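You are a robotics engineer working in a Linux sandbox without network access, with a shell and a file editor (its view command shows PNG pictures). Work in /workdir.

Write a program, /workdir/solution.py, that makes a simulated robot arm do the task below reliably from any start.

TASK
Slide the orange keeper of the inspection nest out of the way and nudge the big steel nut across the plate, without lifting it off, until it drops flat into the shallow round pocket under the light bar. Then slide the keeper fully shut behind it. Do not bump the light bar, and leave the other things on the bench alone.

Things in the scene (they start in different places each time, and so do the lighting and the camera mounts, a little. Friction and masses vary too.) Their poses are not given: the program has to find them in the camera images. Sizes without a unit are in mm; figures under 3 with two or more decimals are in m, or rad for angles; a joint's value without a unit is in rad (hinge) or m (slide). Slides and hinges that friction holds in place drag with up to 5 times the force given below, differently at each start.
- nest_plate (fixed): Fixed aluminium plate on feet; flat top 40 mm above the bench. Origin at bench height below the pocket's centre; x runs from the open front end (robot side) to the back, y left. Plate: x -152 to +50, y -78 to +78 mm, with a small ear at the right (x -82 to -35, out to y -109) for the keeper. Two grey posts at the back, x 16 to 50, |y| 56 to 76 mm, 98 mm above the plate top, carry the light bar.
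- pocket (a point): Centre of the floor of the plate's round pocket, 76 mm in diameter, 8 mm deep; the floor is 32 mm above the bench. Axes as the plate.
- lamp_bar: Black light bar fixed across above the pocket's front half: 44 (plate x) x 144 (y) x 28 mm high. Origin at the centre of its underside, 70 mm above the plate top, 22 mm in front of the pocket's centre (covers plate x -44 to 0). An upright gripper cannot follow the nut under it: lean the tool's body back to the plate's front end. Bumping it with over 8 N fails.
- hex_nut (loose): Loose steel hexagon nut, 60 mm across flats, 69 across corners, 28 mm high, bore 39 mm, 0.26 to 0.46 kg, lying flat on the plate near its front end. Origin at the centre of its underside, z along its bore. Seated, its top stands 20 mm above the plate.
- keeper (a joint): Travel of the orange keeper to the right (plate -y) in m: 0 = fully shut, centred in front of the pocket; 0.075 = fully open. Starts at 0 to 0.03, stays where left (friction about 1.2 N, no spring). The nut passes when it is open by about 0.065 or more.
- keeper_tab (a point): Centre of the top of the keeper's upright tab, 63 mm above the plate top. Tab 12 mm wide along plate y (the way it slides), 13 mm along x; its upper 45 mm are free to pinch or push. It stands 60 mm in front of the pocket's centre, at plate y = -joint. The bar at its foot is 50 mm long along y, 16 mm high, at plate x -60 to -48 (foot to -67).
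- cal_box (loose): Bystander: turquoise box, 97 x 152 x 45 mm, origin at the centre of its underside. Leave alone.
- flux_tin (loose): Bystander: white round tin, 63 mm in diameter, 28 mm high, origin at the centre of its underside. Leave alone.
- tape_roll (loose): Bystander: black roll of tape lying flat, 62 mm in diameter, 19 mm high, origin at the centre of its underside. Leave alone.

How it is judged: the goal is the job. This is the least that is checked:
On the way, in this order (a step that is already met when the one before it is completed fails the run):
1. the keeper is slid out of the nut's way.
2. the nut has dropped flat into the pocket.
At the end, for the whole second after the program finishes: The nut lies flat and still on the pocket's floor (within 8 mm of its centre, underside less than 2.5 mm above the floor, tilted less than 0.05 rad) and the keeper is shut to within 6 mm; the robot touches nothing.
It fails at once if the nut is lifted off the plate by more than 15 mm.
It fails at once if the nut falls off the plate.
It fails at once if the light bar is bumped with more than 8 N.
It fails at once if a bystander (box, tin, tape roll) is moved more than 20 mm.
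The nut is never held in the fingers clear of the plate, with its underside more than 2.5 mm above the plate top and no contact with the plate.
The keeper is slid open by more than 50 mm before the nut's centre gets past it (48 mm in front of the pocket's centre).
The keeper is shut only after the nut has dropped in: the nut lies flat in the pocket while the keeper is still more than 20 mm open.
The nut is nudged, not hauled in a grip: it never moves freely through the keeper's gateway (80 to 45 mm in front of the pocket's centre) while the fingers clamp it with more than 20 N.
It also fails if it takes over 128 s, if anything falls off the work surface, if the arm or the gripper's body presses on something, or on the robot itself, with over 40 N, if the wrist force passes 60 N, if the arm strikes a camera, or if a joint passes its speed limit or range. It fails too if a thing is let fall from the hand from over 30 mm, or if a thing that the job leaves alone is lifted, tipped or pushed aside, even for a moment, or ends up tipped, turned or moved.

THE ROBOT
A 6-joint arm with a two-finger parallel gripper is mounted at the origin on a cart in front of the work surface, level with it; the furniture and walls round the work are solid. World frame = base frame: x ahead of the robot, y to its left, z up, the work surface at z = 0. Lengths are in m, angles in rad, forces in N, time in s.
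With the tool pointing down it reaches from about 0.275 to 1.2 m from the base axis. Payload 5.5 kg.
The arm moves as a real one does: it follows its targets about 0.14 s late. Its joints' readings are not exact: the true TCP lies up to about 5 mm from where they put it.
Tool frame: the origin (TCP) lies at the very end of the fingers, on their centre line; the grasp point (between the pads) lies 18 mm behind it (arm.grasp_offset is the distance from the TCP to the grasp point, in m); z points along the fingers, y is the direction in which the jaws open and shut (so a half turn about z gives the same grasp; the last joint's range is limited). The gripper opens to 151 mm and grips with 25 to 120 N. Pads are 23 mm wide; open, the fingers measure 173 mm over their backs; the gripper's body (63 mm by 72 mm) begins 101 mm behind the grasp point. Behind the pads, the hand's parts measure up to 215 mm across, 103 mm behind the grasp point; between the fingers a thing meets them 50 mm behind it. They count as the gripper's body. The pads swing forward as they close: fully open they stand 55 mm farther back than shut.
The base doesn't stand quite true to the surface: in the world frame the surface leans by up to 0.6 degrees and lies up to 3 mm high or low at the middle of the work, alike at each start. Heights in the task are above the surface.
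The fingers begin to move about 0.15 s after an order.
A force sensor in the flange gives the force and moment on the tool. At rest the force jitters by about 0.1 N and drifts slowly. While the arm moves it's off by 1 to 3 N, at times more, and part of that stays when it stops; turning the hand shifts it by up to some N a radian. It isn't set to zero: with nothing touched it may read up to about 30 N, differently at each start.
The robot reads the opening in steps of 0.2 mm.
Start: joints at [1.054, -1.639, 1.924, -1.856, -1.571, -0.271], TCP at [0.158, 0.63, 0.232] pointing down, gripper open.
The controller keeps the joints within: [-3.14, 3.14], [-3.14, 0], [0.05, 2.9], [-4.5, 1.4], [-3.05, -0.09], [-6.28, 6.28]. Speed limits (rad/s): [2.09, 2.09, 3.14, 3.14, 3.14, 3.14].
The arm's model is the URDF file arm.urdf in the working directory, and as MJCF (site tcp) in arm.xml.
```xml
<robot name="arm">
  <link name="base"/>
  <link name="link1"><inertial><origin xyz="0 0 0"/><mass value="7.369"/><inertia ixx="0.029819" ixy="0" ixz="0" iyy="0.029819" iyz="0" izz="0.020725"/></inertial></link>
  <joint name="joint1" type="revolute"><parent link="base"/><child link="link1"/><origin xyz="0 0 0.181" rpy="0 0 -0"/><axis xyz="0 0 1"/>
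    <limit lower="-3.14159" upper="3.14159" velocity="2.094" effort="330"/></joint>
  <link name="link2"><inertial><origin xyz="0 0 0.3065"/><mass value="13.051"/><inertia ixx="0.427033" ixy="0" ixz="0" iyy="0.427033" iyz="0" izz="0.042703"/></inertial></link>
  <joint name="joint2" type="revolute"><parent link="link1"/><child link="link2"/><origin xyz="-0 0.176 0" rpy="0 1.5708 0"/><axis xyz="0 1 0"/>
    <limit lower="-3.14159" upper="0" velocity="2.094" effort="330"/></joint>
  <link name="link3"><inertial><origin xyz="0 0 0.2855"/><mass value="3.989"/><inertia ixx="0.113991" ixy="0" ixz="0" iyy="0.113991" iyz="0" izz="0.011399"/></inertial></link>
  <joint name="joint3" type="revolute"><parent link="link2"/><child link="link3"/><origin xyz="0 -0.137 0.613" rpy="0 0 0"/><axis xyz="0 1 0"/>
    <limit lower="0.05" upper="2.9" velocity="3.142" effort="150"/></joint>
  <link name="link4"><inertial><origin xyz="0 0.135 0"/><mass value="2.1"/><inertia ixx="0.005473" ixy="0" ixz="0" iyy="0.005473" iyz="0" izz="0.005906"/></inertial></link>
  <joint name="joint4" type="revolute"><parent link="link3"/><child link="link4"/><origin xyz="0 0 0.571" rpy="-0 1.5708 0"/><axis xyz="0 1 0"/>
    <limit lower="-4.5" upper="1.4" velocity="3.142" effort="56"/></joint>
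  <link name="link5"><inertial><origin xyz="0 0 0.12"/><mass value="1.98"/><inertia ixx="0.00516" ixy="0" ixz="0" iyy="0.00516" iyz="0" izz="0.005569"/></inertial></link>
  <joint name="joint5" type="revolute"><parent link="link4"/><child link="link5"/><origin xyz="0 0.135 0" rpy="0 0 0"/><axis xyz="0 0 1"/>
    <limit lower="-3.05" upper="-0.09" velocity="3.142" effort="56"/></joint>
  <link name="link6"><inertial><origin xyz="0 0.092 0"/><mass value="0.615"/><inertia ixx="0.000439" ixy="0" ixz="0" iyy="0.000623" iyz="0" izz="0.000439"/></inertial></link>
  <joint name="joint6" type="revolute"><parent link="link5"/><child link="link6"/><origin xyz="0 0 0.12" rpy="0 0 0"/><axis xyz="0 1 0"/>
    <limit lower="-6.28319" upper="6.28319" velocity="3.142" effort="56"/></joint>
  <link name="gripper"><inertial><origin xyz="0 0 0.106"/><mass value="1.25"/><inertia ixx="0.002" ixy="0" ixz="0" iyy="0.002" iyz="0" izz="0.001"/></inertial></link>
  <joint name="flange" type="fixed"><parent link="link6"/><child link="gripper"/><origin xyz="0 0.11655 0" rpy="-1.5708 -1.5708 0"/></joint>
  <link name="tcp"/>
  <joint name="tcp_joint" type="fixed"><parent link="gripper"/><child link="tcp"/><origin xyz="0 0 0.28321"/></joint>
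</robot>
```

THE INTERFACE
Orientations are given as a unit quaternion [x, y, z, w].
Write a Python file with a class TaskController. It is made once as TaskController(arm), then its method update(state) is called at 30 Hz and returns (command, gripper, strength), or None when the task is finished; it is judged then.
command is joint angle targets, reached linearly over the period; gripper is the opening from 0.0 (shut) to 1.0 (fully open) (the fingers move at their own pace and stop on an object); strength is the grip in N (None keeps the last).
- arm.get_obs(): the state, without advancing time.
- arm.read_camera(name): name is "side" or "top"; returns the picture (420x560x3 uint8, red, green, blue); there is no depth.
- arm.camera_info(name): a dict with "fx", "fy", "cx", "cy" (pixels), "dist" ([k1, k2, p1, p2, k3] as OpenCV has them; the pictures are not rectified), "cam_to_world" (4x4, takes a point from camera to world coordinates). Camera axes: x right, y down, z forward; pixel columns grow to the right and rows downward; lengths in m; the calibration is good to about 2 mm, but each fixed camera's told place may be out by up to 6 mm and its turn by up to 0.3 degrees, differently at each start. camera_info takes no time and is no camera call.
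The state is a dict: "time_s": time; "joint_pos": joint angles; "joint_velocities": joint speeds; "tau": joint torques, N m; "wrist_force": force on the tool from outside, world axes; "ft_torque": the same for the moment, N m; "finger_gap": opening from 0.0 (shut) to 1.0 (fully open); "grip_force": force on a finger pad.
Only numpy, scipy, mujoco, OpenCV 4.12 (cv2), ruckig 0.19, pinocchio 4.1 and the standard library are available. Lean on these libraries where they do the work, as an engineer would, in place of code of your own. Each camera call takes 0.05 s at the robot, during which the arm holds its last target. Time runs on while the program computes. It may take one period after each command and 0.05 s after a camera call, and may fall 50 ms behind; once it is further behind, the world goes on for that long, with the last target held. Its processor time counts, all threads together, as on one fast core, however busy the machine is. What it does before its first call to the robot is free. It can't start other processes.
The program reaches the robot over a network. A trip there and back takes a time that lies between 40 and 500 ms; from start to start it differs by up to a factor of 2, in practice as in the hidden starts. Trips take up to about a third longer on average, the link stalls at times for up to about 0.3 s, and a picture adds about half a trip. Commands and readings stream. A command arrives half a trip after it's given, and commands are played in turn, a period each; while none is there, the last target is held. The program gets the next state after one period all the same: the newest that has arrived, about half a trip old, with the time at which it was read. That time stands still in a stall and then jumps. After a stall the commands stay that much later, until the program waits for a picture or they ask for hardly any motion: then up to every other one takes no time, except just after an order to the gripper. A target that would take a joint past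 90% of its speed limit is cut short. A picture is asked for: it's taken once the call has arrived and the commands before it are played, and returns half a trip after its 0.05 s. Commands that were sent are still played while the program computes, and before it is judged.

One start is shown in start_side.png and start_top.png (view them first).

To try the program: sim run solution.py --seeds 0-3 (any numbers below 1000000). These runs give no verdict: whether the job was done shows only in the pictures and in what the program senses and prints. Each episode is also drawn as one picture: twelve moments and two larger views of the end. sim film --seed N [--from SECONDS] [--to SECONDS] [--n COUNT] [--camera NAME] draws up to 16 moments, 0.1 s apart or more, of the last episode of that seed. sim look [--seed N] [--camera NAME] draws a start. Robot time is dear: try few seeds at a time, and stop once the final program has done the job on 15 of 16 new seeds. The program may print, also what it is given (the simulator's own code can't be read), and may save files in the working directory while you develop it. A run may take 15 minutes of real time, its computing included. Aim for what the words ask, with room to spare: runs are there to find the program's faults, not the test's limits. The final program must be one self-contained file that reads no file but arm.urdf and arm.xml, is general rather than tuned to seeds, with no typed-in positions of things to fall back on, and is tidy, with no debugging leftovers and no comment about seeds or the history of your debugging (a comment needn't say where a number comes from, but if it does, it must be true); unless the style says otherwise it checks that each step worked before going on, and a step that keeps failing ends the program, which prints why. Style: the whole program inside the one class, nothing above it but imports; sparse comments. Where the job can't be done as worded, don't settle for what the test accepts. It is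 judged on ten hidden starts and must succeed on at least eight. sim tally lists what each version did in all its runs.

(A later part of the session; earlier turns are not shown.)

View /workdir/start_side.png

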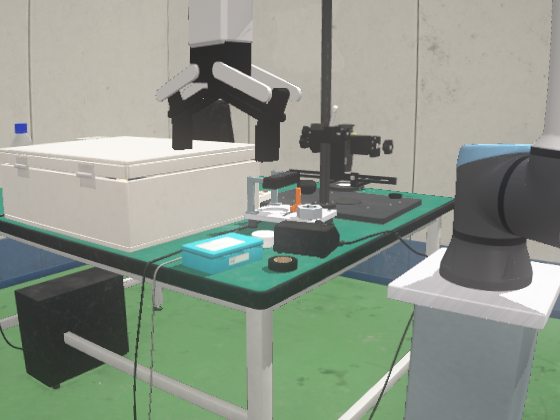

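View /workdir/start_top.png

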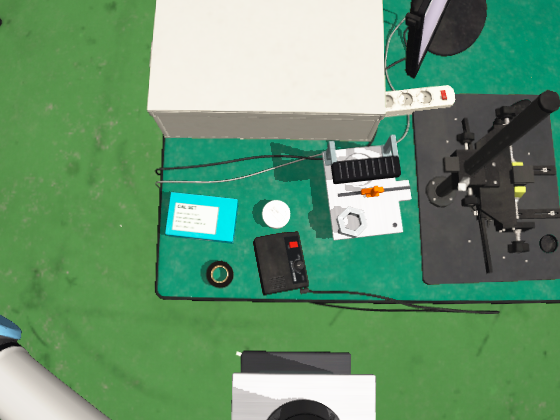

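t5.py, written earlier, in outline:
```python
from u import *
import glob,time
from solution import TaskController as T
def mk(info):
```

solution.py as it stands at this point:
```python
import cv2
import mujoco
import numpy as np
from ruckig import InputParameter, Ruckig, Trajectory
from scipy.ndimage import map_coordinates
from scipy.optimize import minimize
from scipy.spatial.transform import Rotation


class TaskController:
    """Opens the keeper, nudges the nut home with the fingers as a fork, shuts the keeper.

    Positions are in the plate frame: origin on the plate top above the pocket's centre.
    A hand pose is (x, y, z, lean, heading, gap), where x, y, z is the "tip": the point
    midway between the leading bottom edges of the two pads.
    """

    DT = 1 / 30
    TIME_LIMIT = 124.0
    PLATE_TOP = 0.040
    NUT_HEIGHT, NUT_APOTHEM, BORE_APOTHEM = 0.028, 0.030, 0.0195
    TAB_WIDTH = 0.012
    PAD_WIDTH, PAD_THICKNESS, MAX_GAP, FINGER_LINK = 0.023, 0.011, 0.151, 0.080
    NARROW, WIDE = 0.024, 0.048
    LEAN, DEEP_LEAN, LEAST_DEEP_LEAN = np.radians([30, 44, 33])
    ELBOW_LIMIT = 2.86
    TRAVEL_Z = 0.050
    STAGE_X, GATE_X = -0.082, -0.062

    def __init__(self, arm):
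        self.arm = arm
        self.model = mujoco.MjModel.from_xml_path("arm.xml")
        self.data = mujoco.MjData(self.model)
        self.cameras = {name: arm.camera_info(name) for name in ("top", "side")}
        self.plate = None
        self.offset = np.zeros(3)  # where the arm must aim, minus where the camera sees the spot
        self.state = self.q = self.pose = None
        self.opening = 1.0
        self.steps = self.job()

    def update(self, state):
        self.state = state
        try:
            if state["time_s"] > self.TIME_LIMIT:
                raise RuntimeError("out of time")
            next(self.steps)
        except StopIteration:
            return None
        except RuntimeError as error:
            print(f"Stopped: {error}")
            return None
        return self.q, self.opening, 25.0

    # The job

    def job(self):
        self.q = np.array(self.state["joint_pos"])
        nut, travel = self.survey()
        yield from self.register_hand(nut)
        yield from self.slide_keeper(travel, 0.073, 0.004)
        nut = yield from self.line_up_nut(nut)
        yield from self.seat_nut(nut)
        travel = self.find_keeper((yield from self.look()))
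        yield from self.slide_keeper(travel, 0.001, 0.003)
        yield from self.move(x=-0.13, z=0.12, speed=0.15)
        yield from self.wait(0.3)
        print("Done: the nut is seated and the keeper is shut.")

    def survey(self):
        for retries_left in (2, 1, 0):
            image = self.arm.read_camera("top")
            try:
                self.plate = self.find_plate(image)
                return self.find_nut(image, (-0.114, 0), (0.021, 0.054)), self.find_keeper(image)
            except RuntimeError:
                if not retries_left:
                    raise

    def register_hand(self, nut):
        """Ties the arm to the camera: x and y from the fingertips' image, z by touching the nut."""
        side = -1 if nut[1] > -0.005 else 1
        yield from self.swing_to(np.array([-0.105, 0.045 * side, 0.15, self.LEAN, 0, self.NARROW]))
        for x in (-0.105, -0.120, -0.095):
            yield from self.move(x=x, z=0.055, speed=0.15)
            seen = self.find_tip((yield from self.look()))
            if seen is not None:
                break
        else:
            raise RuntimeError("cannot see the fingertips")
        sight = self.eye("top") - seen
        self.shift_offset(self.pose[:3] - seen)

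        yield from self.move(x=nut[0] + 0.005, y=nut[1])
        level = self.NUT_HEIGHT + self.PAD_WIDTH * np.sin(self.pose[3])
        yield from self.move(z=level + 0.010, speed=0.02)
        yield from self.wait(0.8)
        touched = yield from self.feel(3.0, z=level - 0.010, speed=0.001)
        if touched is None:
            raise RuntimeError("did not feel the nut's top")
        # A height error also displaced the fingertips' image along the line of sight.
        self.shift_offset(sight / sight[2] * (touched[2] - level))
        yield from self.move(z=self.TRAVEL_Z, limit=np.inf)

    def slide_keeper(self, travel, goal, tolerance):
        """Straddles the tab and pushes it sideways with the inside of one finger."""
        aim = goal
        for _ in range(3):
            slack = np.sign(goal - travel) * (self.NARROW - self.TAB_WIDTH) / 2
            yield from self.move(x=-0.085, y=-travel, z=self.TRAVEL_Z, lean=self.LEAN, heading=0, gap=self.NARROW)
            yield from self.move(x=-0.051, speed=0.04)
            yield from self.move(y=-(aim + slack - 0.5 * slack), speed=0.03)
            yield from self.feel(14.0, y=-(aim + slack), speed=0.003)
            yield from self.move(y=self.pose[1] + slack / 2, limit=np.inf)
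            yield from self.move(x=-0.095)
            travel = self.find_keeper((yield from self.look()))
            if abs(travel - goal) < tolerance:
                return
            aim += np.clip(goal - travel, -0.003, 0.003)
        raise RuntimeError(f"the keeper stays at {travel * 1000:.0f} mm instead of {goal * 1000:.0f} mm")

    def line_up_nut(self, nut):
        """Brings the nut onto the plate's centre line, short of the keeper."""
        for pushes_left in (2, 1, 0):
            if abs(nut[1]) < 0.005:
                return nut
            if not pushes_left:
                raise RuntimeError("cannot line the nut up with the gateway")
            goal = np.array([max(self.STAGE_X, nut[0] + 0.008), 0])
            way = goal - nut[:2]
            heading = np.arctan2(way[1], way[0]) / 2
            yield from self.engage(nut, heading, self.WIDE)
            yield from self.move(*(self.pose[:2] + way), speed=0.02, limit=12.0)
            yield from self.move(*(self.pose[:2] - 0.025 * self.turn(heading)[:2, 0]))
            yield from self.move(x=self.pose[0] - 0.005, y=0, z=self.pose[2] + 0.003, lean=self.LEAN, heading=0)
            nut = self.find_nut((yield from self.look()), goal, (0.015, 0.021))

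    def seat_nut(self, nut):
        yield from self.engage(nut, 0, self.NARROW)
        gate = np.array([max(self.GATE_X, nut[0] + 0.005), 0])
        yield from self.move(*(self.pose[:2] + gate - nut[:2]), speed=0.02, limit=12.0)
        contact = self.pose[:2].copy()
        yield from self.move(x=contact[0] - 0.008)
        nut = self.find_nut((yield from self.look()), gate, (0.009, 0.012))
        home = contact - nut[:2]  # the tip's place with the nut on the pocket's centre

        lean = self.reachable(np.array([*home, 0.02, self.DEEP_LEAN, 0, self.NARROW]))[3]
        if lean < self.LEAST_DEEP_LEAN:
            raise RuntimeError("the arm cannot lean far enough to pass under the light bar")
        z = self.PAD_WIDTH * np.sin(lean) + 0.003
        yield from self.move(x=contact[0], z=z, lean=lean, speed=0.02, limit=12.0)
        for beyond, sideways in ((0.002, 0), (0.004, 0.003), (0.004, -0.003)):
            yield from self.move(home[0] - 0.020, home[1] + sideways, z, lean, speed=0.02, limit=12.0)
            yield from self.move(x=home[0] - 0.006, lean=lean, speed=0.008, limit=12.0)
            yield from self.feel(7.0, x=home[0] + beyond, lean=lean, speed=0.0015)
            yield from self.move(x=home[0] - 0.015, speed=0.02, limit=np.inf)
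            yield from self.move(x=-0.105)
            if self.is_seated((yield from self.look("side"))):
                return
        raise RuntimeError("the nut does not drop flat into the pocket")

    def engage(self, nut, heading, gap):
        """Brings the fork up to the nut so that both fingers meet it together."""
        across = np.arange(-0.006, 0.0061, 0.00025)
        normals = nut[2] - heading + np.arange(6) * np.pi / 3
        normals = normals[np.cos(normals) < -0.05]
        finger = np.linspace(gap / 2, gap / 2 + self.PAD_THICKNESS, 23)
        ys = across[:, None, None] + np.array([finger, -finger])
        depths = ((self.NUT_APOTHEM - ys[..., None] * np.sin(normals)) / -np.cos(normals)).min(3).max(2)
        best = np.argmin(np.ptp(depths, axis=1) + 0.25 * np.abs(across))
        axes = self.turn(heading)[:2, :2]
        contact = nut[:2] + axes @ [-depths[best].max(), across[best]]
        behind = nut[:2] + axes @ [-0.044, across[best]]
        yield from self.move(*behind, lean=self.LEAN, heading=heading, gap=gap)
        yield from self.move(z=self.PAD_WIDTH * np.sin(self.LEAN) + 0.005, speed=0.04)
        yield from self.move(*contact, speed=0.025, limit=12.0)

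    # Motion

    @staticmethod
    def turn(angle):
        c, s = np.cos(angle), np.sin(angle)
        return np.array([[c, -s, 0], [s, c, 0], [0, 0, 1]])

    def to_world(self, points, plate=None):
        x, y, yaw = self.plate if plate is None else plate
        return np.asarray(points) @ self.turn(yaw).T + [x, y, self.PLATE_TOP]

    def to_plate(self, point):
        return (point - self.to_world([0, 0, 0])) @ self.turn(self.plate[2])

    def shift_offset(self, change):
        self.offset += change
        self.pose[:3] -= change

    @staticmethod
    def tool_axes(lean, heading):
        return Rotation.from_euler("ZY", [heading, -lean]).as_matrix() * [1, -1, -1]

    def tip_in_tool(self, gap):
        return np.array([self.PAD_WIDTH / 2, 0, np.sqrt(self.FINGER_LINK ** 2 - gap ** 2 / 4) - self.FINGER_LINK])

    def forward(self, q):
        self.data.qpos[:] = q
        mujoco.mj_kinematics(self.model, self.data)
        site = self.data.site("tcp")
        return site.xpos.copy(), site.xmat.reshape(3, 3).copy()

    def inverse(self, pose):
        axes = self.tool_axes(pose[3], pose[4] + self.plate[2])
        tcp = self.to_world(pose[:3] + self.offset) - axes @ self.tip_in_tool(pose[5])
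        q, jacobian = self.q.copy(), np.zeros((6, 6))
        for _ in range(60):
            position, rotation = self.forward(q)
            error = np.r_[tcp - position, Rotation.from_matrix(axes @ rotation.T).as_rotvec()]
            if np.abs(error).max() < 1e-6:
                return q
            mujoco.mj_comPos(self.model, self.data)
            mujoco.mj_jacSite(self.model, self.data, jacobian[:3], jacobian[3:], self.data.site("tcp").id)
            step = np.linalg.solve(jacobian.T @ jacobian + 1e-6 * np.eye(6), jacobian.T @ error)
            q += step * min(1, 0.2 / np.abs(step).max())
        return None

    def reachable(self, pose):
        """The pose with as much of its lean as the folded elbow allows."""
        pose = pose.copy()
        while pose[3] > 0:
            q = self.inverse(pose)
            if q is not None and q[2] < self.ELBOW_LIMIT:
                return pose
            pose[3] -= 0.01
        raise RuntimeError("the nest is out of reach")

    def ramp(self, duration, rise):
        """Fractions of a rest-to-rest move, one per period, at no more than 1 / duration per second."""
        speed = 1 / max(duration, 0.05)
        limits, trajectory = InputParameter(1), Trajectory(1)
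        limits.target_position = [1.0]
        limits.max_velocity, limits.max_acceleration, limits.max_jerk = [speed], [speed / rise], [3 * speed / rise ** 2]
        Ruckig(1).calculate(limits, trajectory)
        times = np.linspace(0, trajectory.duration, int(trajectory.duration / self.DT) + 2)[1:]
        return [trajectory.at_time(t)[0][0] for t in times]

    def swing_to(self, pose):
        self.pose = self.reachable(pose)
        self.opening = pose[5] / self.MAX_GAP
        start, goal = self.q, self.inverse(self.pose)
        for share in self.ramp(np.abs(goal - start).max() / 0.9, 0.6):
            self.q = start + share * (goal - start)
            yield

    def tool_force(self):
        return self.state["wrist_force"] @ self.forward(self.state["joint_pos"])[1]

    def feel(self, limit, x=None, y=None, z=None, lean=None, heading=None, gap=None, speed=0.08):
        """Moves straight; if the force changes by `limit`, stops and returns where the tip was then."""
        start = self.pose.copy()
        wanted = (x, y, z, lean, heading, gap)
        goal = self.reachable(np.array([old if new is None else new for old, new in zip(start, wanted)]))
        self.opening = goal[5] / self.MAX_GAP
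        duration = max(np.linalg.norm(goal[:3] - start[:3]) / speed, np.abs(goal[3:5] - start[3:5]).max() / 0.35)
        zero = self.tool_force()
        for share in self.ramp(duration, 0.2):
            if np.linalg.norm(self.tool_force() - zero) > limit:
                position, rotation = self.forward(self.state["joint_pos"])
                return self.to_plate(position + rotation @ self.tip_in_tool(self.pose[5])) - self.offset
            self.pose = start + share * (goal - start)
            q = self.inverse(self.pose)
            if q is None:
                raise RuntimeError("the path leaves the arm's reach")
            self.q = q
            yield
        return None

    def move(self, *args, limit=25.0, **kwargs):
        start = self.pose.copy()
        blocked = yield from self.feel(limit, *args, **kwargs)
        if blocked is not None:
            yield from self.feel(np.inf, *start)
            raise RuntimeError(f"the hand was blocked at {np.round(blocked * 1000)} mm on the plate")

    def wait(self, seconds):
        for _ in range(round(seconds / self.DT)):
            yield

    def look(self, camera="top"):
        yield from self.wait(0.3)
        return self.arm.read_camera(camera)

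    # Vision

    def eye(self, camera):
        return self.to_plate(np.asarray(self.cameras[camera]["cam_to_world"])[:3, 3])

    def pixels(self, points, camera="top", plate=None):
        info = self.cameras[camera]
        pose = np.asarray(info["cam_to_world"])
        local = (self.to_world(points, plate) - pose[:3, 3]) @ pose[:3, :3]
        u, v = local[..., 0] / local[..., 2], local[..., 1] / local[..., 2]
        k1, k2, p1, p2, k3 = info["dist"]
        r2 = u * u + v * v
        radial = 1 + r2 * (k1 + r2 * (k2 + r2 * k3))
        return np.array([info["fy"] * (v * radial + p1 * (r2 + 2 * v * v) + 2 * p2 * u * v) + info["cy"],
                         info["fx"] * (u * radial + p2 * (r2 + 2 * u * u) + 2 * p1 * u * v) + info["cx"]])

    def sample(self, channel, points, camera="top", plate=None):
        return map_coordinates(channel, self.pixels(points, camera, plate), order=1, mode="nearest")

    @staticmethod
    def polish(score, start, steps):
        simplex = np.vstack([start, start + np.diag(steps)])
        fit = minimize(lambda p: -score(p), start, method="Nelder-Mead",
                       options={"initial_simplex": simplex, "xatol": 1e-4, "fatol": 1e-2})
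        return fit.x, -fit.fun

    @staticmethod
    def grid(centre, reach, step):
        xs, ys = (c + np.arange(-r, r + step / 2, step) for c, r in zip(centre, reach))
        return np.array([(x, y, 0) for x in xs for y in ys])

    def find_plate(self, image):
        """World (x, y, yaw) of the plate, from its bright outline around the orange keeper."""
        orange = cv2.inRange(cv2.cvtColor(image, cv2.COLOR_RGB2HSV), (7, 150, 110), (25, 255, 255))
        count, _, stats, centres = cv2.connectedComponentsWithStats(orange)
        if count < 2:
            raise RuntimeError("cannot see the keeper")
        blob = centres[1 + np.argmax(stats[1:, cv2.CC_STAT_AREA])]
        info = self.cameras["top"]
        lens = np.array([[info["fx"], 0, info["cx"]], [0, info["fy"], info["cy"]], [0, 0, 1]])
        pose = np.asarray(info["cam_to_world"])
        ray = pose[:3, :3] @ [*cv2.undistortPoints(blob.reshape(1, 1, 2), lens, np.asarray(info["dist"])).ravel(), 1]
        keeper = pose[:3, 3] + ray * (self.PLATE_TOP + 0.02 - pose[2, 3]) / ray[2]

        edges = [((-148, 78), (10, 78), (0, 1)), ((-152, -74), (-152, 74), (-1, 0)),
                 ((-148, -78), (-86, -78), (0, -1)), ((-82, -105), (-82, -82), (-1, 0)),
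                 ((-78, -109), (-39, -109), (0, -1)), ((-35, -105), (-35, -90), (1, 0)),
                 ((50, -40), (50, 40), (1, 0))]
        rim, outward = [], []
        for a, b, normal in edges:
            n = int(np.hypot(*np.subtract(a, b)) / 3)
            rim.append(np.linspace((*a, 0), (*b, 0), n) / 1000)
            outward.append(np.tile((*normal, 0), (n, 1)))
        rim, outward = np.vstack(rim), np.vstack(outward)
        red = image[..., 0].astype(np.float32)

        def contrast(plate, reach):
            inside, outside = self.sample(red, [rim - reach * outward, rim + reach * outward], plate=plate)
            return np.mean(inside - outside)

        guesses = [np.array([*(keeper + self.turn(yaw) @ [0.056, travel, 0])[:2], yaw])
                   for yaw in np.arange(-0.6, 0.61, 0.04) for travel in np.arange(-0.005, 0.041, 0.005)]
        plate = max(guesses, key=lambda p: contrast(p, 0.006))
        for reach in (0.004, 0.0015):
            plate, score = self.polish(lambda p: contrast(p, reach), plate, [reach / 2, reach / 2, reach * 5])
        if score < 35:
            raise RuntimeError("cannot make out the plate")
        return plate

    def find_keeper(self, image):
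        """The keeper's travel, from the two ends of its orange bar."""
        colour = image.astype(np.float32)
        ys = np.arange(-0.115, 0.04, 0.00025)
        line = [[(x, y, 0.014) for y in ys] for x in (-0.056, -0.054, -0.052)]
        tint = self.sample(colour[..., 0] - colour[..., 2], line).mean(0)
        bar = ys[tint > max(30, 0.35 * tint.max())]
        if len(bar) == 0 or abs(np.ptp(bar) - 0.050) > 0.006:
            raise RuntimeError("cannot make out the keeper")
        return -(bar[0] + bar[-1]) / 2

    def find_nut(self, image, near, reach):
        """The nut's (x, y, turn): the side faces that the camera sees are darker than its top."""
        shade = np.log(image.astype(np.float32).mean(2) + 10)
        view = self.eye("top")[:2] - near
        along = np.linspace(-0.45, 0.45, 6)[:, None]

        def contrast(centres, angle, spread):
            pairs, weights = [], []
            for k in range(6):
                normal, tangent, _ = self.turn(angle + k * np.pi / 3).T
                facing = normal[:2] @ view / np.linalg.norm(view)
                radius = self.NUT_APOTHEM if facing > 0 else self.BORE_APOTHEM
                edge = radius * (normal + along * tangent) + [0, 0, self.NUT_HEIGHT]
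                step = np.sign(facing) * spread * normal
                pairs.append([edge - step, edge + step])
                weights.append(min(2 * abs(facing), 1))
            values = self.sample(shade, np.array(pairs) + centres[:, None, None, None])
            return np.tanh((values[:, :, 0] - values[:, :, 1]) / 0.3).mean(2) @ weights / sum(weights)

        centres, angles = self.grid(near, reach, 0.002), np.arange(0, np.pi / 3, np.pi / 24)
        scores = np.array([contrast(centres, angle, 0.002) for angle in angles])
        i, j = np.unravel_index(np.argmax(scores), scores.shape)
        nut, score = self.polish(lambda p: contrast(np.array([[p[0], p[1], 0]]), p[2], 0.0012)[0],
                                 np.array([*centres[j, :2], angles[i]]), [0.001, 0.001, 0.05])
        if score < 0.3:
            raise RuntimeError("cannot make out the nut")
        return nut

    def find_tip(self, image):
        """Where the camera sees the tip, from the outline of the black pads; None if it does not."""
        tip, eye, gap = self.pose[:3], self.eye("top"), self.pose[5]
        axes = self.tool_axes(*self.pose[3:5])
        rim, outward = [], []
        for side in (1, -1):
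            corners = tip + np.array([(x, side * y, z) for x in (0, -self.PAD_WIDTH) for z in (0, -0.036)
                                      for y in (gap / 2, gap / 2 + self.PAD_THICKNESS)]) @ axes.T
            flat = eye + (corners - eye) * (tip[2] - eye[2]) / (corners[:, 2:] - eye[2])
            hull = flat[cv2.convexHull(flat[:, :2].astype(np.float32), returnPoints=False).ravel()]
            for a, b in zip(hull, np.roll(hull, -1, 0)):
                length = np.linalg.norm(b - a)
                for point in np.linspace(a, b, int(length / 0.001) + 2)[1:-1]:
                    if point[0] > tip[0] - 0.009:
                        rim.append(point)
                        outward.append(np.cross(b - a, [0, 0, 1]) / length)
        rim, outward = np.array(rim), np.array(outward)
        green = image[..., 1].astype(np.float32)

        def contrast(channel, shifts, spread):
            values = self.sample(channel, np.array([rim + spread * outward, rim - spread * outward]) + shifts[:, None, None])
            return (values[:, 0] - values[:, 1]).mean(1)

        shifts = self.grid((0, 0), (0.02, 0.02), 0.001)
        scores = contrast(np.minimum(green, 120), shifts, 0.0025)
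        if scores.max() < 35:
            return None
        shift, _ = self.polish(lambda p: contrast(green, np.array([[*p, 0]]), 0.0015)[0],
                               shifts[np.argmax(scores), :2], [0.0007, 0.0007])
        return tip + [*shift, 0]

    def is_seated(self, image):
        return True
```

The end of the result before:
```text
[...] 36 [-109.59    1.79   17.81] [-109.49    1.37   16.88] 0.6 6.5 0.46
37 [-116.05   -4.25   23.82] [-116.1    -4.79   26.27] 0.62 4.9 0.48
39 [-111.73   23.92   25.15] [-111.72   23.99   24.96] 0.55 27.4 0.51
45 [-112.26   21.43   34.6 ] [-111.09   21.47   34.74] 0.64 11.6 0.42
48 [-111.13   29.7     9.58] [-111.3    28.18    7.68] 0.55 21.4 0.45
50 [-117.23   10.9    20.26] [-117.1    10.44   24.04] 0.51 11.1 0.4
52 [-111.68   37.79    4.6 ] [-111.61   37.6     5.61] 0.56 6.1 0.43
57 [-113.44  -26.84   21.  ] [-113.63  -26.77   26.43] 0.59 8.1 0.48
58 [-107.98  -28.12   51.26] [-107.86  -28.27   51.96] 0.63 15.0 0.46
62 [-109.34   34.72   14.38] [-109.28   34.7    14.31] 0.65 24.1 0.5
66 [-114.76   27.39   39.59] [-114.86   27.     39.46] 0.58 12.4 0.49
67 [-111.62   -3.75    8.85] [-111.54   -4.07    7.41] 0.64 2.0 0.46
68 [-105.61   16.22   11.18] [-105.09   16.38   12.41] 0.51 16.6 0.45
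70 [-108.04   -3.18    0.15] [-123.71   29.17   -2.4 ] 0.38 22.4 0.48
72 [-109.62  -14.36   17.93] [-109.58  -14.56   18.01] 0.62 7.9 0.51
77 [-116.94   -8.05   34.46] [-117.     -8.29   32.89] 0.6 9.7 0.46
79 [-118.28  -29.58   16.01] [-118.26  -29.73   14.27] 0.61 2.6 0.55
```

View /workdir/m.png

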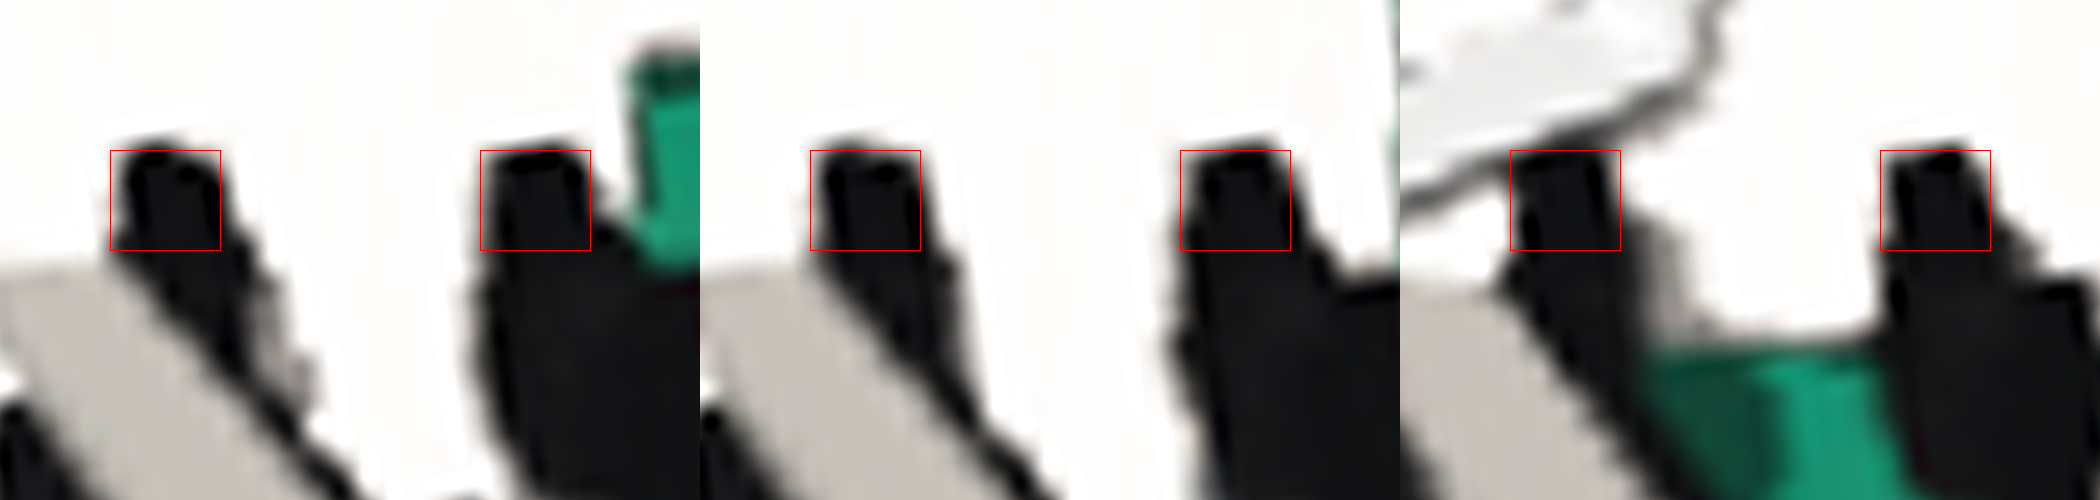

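```bash
cd /workdir; python mkdev.py; sim run dev.py --seeds 0
```

```text
seed 0: ran (65.1 s)
  peaks (forces smoothed over 0.04 s; joint_speed as a share of its limit): {'wrist_N': 5.8, 'joint_speed': 0.43}
  printed:
    0.0 find_plate [ 594.8 -131.3 -154.6]
    0.0 find_nut [-108.5   32.7  392.7]
    0.0 find_keeper 16.5
    4.8 find_tip [-103.   -40.9   55. ]
    15.5 felt 3.0 [-103.3   32.6   43. ] [-103.5   32.7   42.2  523.6    0.    24. ]
    23.0 find_keeper 72.4
    33.0 find_nut [-8.320e+01  2.000e-01  3.012e+02]
    37.1 find_nut [-63.4   1.3 373.5]
    51.0 is_seated True
    52.0 find_keeper 72.4
    60.5 find_keeper 1.4
    Done: the nut is seated and the keeper is shut.
    d/run_5948_1313.pkl offset [-2.7 -3.6  3.5] qmax 2.8628340991371317
seed 0 drawn, picture: /workdir/pics/film_15_0.png
1 run
```

View /workdir/pics/film_15_0.png

```bash
cd /workdir; cat > show.py <<'E'
from t5 import *
import sys
r=pickle.load(open(sys.argv[1],'rb')); c=mk(r['cams']); c.plate=r['plate']; out=[]
for n,im,pose,off,t in r['shots']:
    v,u=c.pixels([-.05,0,.03],n); S=6 if n=='side' else 4; h=240//S
    out.append(cv2.resize(im[int(v)-h:int(v)+h,int(u)-h:int(u)+h,::-1],None,fx=S,fy=S,interpolation=cv2.INTER_CUBIC))
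while len(out)%4: out.append(out[0]*0)
cv2.imwrite('m.png',np.vstack([np.hstack(out[i:i+4]) for i in range(0,len(out),4)]))
F=np.array([l[3] for l in r['log']])
for a,b,lim,pose,res in r['ev']:
    print('%5.1f'%r['log'][min(a,len(F)-1)][0]['time_s'],lim,np.round(pose*[1e3,1e3,1e3,57.3,57.3,1e3],1),'dF %.1f'%np.linalg.norm(F[a:b+1]-F[a],axis=1).max())
E
python show.py d/run_5948_1313.pkl
```

View /workdir/m.png

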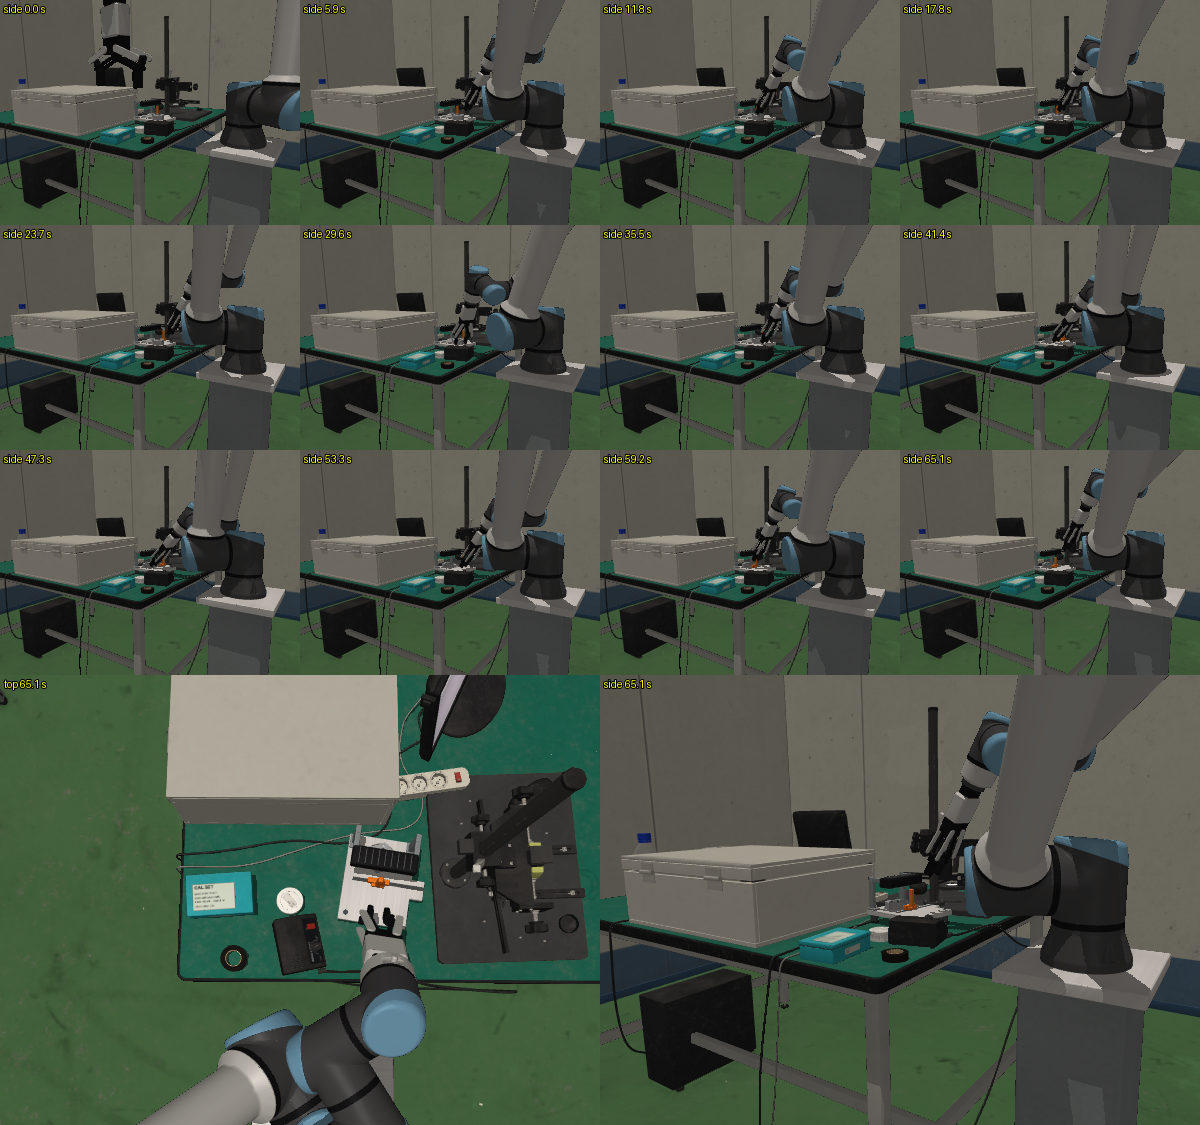

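```text
  3.5 25.0 [-105.  -45.   55.   30.    0.   24.] dF 2.5
  4.8 25.0 [-103.5   32.7   55.    30.     0.    24. ] dF 1.2
  6.7 25.0 [-103.5   32.7   49.5   30.     0.    24. ] dF 1.4
  8.1 3.0 [-103.5   32.7   42.2   30.     0.    24. ] dF 3.4
 15.5 inf [-102.8   32.2   50.    30.     0.    24. ] dF 2.6
 15.9 25.0 [-85.  -16.5  50.   30.    0.   24. ] dF 6.3
 16.9 25.0 [-51.  -16.5  50.   30.    0.   24. ] dF 1.5
 18.0 25.0 [-51. -76.  50.  30.   0.  24.] dF 4.6
 20.3 14.0 [-51. -79.  50.  30.   0.  24.] dF 1.0
 21.5 inf [-51. -76.  50.  30.   0.  24.] dF 0.8
 21.9 25.0 [-95. -76.  50.  30.   0.  24.] dF 5.2
 23.0 25.0 [-147.6   52.8   50.    30.   -25.5   48. ] dF 2.0
 25.7 25.0 [-147.6   52.8   16.5   30.   -25.5   48. ] dF 1.1
 26.8 12.0 [-125.6   42.2   16.5   30.   -25.5   48. ] dF 1.2
 28.1 12.0 [-99.1   9.6  16.5  30.  -25.5  48. ] dF 1.3
 30.4 25.0 [-121.7   20.3   16.5   30.   -25.5   48. ] dF 1.0
 31.1 25.0 [-126.7    0.    19.5   30.    -0.    48. ] dF 1.6
 33.0 25.0 [-127.2    1.9   19.5   30.    -0.    24. ] dF 0.7
 33.8 25.0 [-127.2    1.9   16.5   30.    -0.    24. ] dF 0.4
 34.2 12.0 [-111.4    1.9   16.5   30.    -0.    24. ] dF 0.9
 35.1 12.0 [-90.2   1.8  16.5  30.   -0.   24. ] dF 1.7
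 36.4 25.0 [-98.2   1.8  16.5  30.   -0.   24. ] dF 0.8
 37.1 12.0 [-90.2   1.8  18.8  36.6  -0.   24. ] dF 0.6
 38.4 12.0 [-46.8   0.4  18.8  41.1  -0.   24. ] dF 3.2
 40.8 12.0 [-32.8   0.4  18.8  42.3  -0.   24. ] dF 1.3
 42.8 7.0 [-24.8   0.4  18.8  43.4  -0.   24. ] dF 2.2
 48.6 inf [-41.8   0.4  18.8  41.7  -0.   24. ] dF 1.5
 49.6 25.0 [-105.     0.4   18.8   35.4   -0.    24. ] dF 1.1
 52.0 25.0 [-85.  -72.4  50.   30.   -0.   24. ] dF 1.7
 53.9 25.0 [-51.  -72.4  50.   30.   -0.   24. ] dF 1.3
 55.1 25.0 [-51.   2.  50.  30.  -0.  24.] dF 4.9
 57.9 14.0 [-51.   5.  50.  30.  -0.  24.] dF 0.9
 59.1 inf [-51.   2.  50.  30.  -0.  24.] dF 0.6
 59.5 25.0 [-95.   2.  50.  30.  -0.  24.] dF 4.5
 60.5 25.0 [-130.    2.  120.   30.   -0.   24.] dF 1.6
```

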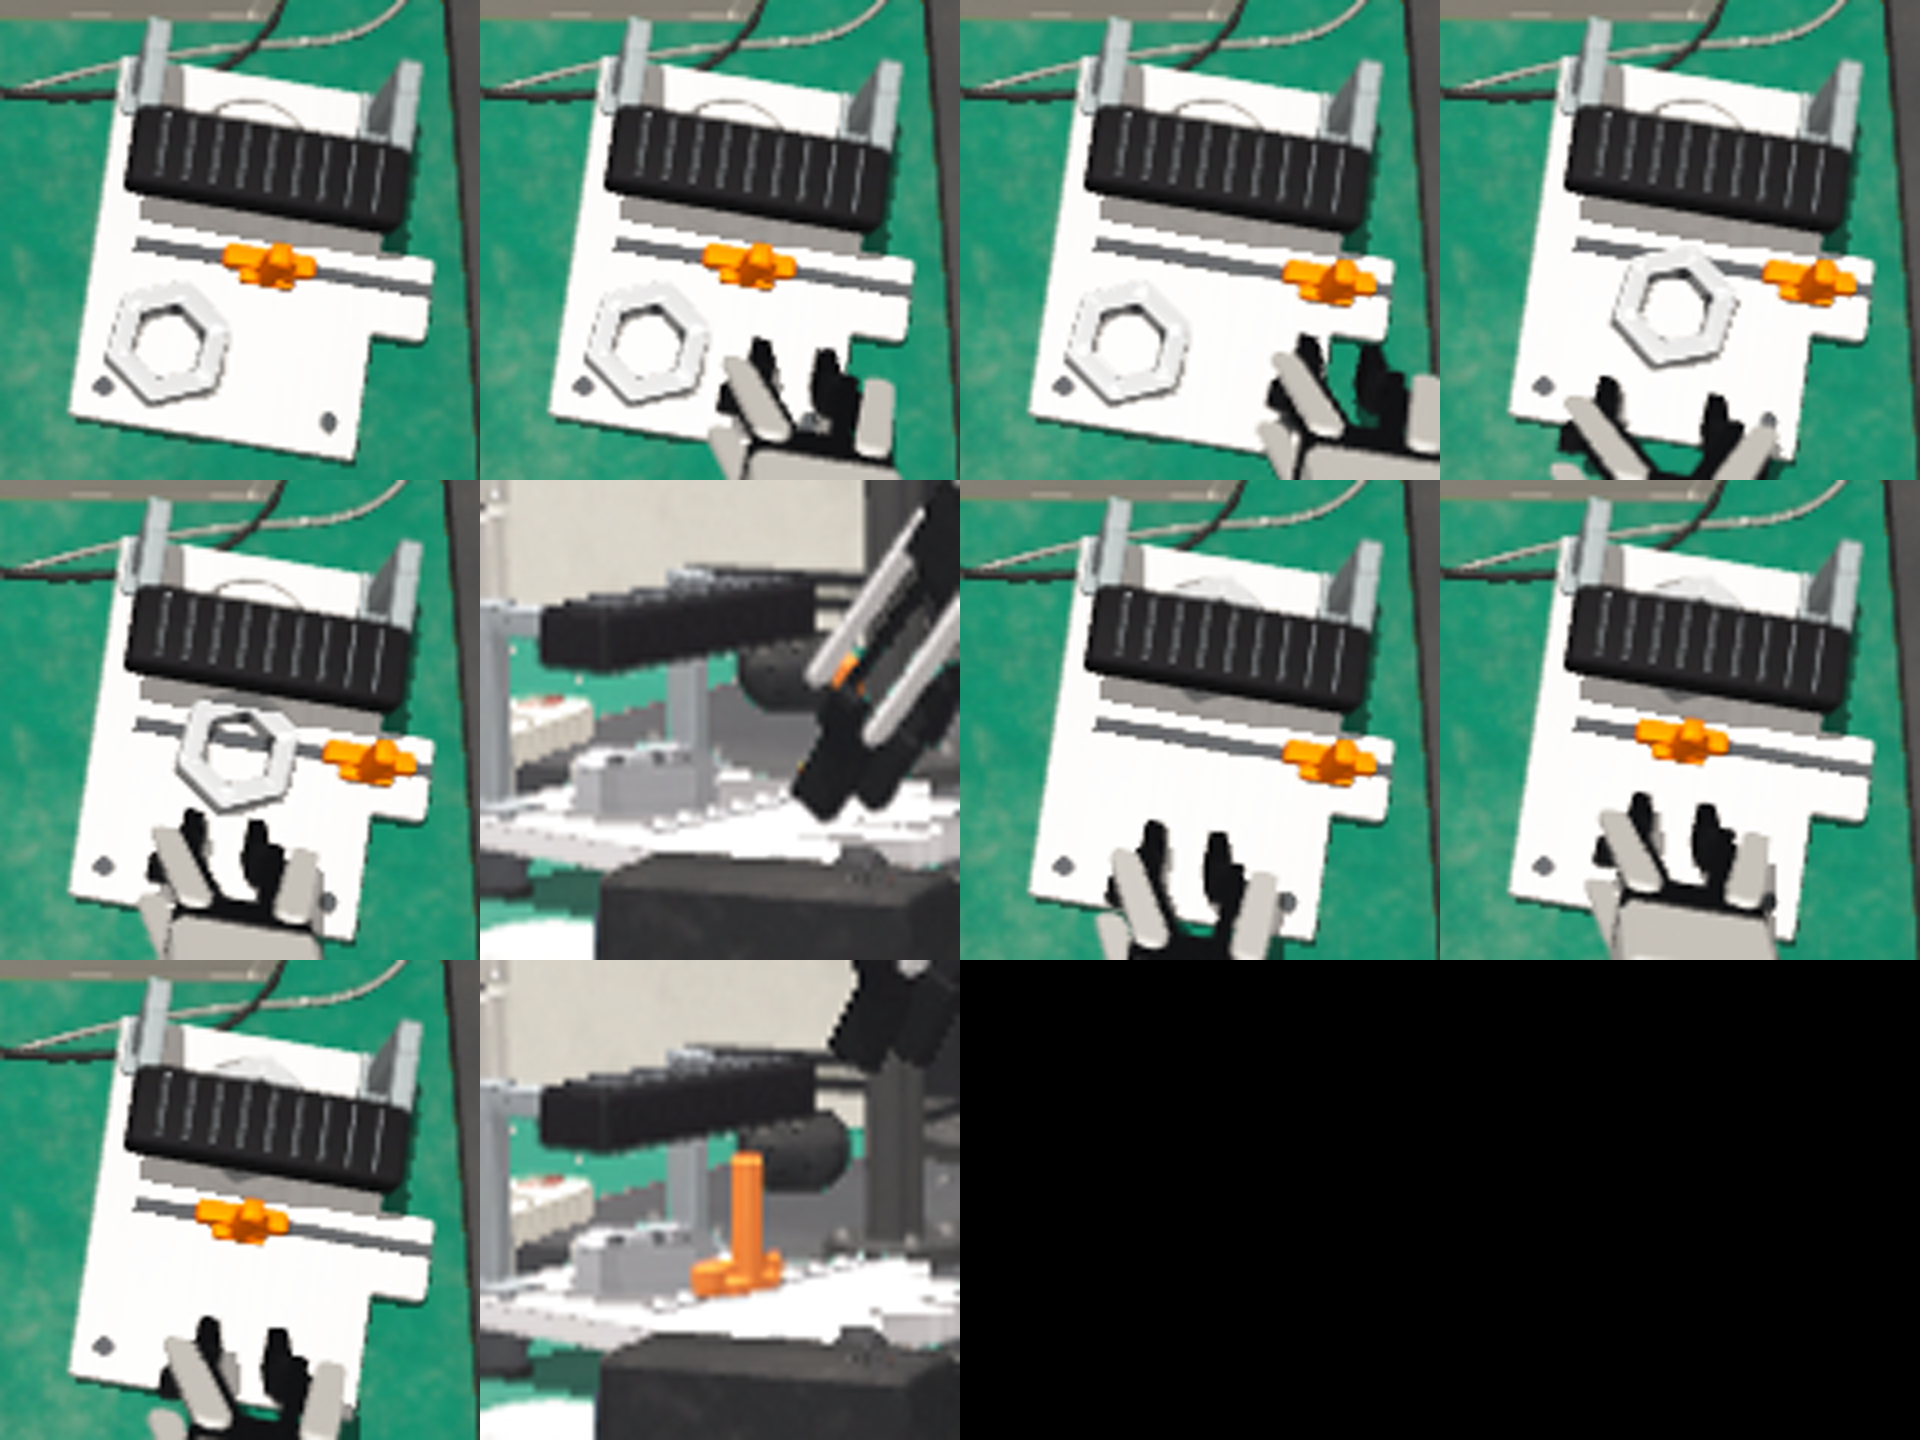

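```bash
cd /workdir; python - <<'E'
s=open('dev.py').read()
s=s.replace("for beyond, sideways in ((0.002, 0), (0.004, 0.003), (0.004, -0.003)):","for beyond, sideways in ((-0.0061, 0), (0.002, 0)):")
s=s.replace('if self.is_seated((yield from self.look("side"))):','if self.is_seated((yield from self.look("side"))) and beyond>0:')
s=s.replace("        nut, travel = self.survey()\n","        nut, travel = self.survey()\n        self.arm.read_camera('side')\n")
open('dev_short.py','w').write(s)
E
sim run dev_short.py --seeds 20,11,70,1 || sim run dev_short.py --seeds 18-21
```

```text
seed 20: ran (72.13 s)
  peaks (forces smoothed over 0.04 s; joint_speed as a share of its limit): {'wrist_N': 6.36, 'joint_speed': 0.43}
  printed:
    0.0 find_plate [ 572.6 -128.1   10.6]
    0.0 find_nut [-115.1  -34.3  984.4]
    0.0 find_keeper 21.7
    5.3 find_tip [-106.5   42.1   55. ]
    15.9 felt 3.0 [-110.   -34.4   43.1] [-110.1  -34.3   42.4  523.6    0.    24. ]
    22.9 find_keeper 73.2
    32.2 find_nut [-8.250e+01 -1.000e-01  9.279e+02]
    36.3 find_nut [ -61.7    1.5 1009.9]
    44.4 is_seated True
    58.2 is_seated True
    59.1 find_keeper 73.4
    67.6 find_keeper 2.0
    Done: the nut is seated and the keeper is shut.
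    d/run_5726_1280.pkl offset [1.  3.3 3.6] qmax 2.8653761895066547
seed 11: ran (72.24 s, 0.06 s of it while the program computed)
  peaks (forces smoothed over 0.04 s; joint_speed as a share of its limit): {'wrist_N': 7.02, 'joint_speed': 0.43}
  printed:
    0.0 find_plate [ 558.6 -120.4 -149.3]
    0.0 find_nut [-119.5   34.2  810. ]
    0.0 find_keeper 28.4
    5.4 find_tip [-113.3  -43.1   55. ]
    15.7 felt 3.0 [-114.4   34.2   43.1] [-114.5   34.2   42.4  523.6    0.    24. ]
    23.0 find_keeper 71.9
    33.1 find_nut [-8.480e+01  5.000e-01  7.564e+02]
    37.2 find_nut [-6.31e+01 -1.00e-01  7.60e+02]
    45.3 is_seated True
    59.1 is_seated True
    59.9 find_keeper 71.9
    68.2 find_keeper 1.7
    Done: the nut is seated and the keeper is shut.
    d/run_5585_1204.pkl offset [ 7.7 -1.5  3.6] qmax 2.8607992677879723
seed 70: ran (67.1 s, 0.05 s of it while the program computed)
  peaks (forces smoothed over 0.04 s; joint_speed as a share of its limit): {'wrist_N': 6.08, 'joint_speed': 0.43}
  printed:
    0.0 find_plate [ 578.2 -102.9  150.1]
    0.0 find_nut [-110.    -4.1   14.1]
    0.0 find_keeper 24.1
    5.7 find_tip [-103.7  -36.    55. ]
    16.0 felt 3.0 [-104.9   -4.2   42.8] [-105.    -4.1   42.1  523.6    0.    24. ]
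    22.9 find_keeper 72.5
    30.4 find_nut [-63.6   0.1 -23. ]
    39.0 is_seated True
    52.8 is_seated True
    53.8 find_keeper 72.4
    62.3 find_keeper 0.7
    Done: the nut is seated and the keeper is shut.
    d/run_5781_1028.pkl offset [-1.8 -8.4  3.3] qmax 2.8507822448809934
seed 1: ran (74.41 s, 0.07 s of it while the program computed)
  peaks (forces smoothed over 0.04 s; joint_speed as a share of its limit): {'wrist_N': 6.8, 'joint_speed': 0.43}
  printed:
    0.0 find_plate [581.3 -89.6 144.9]
    0.0 find_nut [-116.8   -5.8  541.8]
    0.0 find_keeper 16.5
    5.7 find_tip [-108.2   56.3   55. ]
    16.7 felt 3.0 [-111.7   -5.9   42.7] [-111.8   -5.8   41.9  523.6    0.    24. ]
    23.9 find_keeper 71.9
    32.0 find_nut [-82.4   1.  576.8]
    36.4 find_nut [-62.7   1.2 636.6]
    45.1 is_seated True
    59.3 is_seated True
    60.4 find_keeper 71.9
    69.1 find_keeper 0.6
    Done: the nut is seated and the keeper is shut.
    d/run_5813_896.pkl offset [  2.8 -11.    3.2] qmax 2.861039128036544
seed 1 drawn, picture: /workdir/pics/film_19_1.png
seed 11 drawn, picture: /workdir/pics/film_19_11.png
seed 20 drawn, picture: /workdir/pics/film_19_20.png
seed 70 drawn, picture: /workdir/pics/film_19_70.png
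4 run
```

```bash
cd /workdir; cat > show2.py <<'E'
from t5 import *
import sys
rows=[]
for f in sys.argv[1:]:
    r=pickle.load(open(f,'rb')); c=mk(r['cams']); c.plate=r['plate']; out=[]
    for n,im,pose,off,t in r['shots']:
        if n!='side': continue
        v,u=c.pixels([-.02,0,.03],n); S=7
        out.append(cv2.resize(im[int(v)-25:int(v)+25,int(u)-35:int(u)+35,::-1],None,fx=S,fy=S,interpolation=cv2.INTER_CUBIC))
    rows.append(np.hstack(out))
cv2.imwrite('m.png',np.vstack(rows))
E
python show2.py d/run_5726_1280.pkl d/run_5585_1204.pkl d/run_5781_1028.pkl d/run_5813_896.pkl
```

View /workdir/m.png

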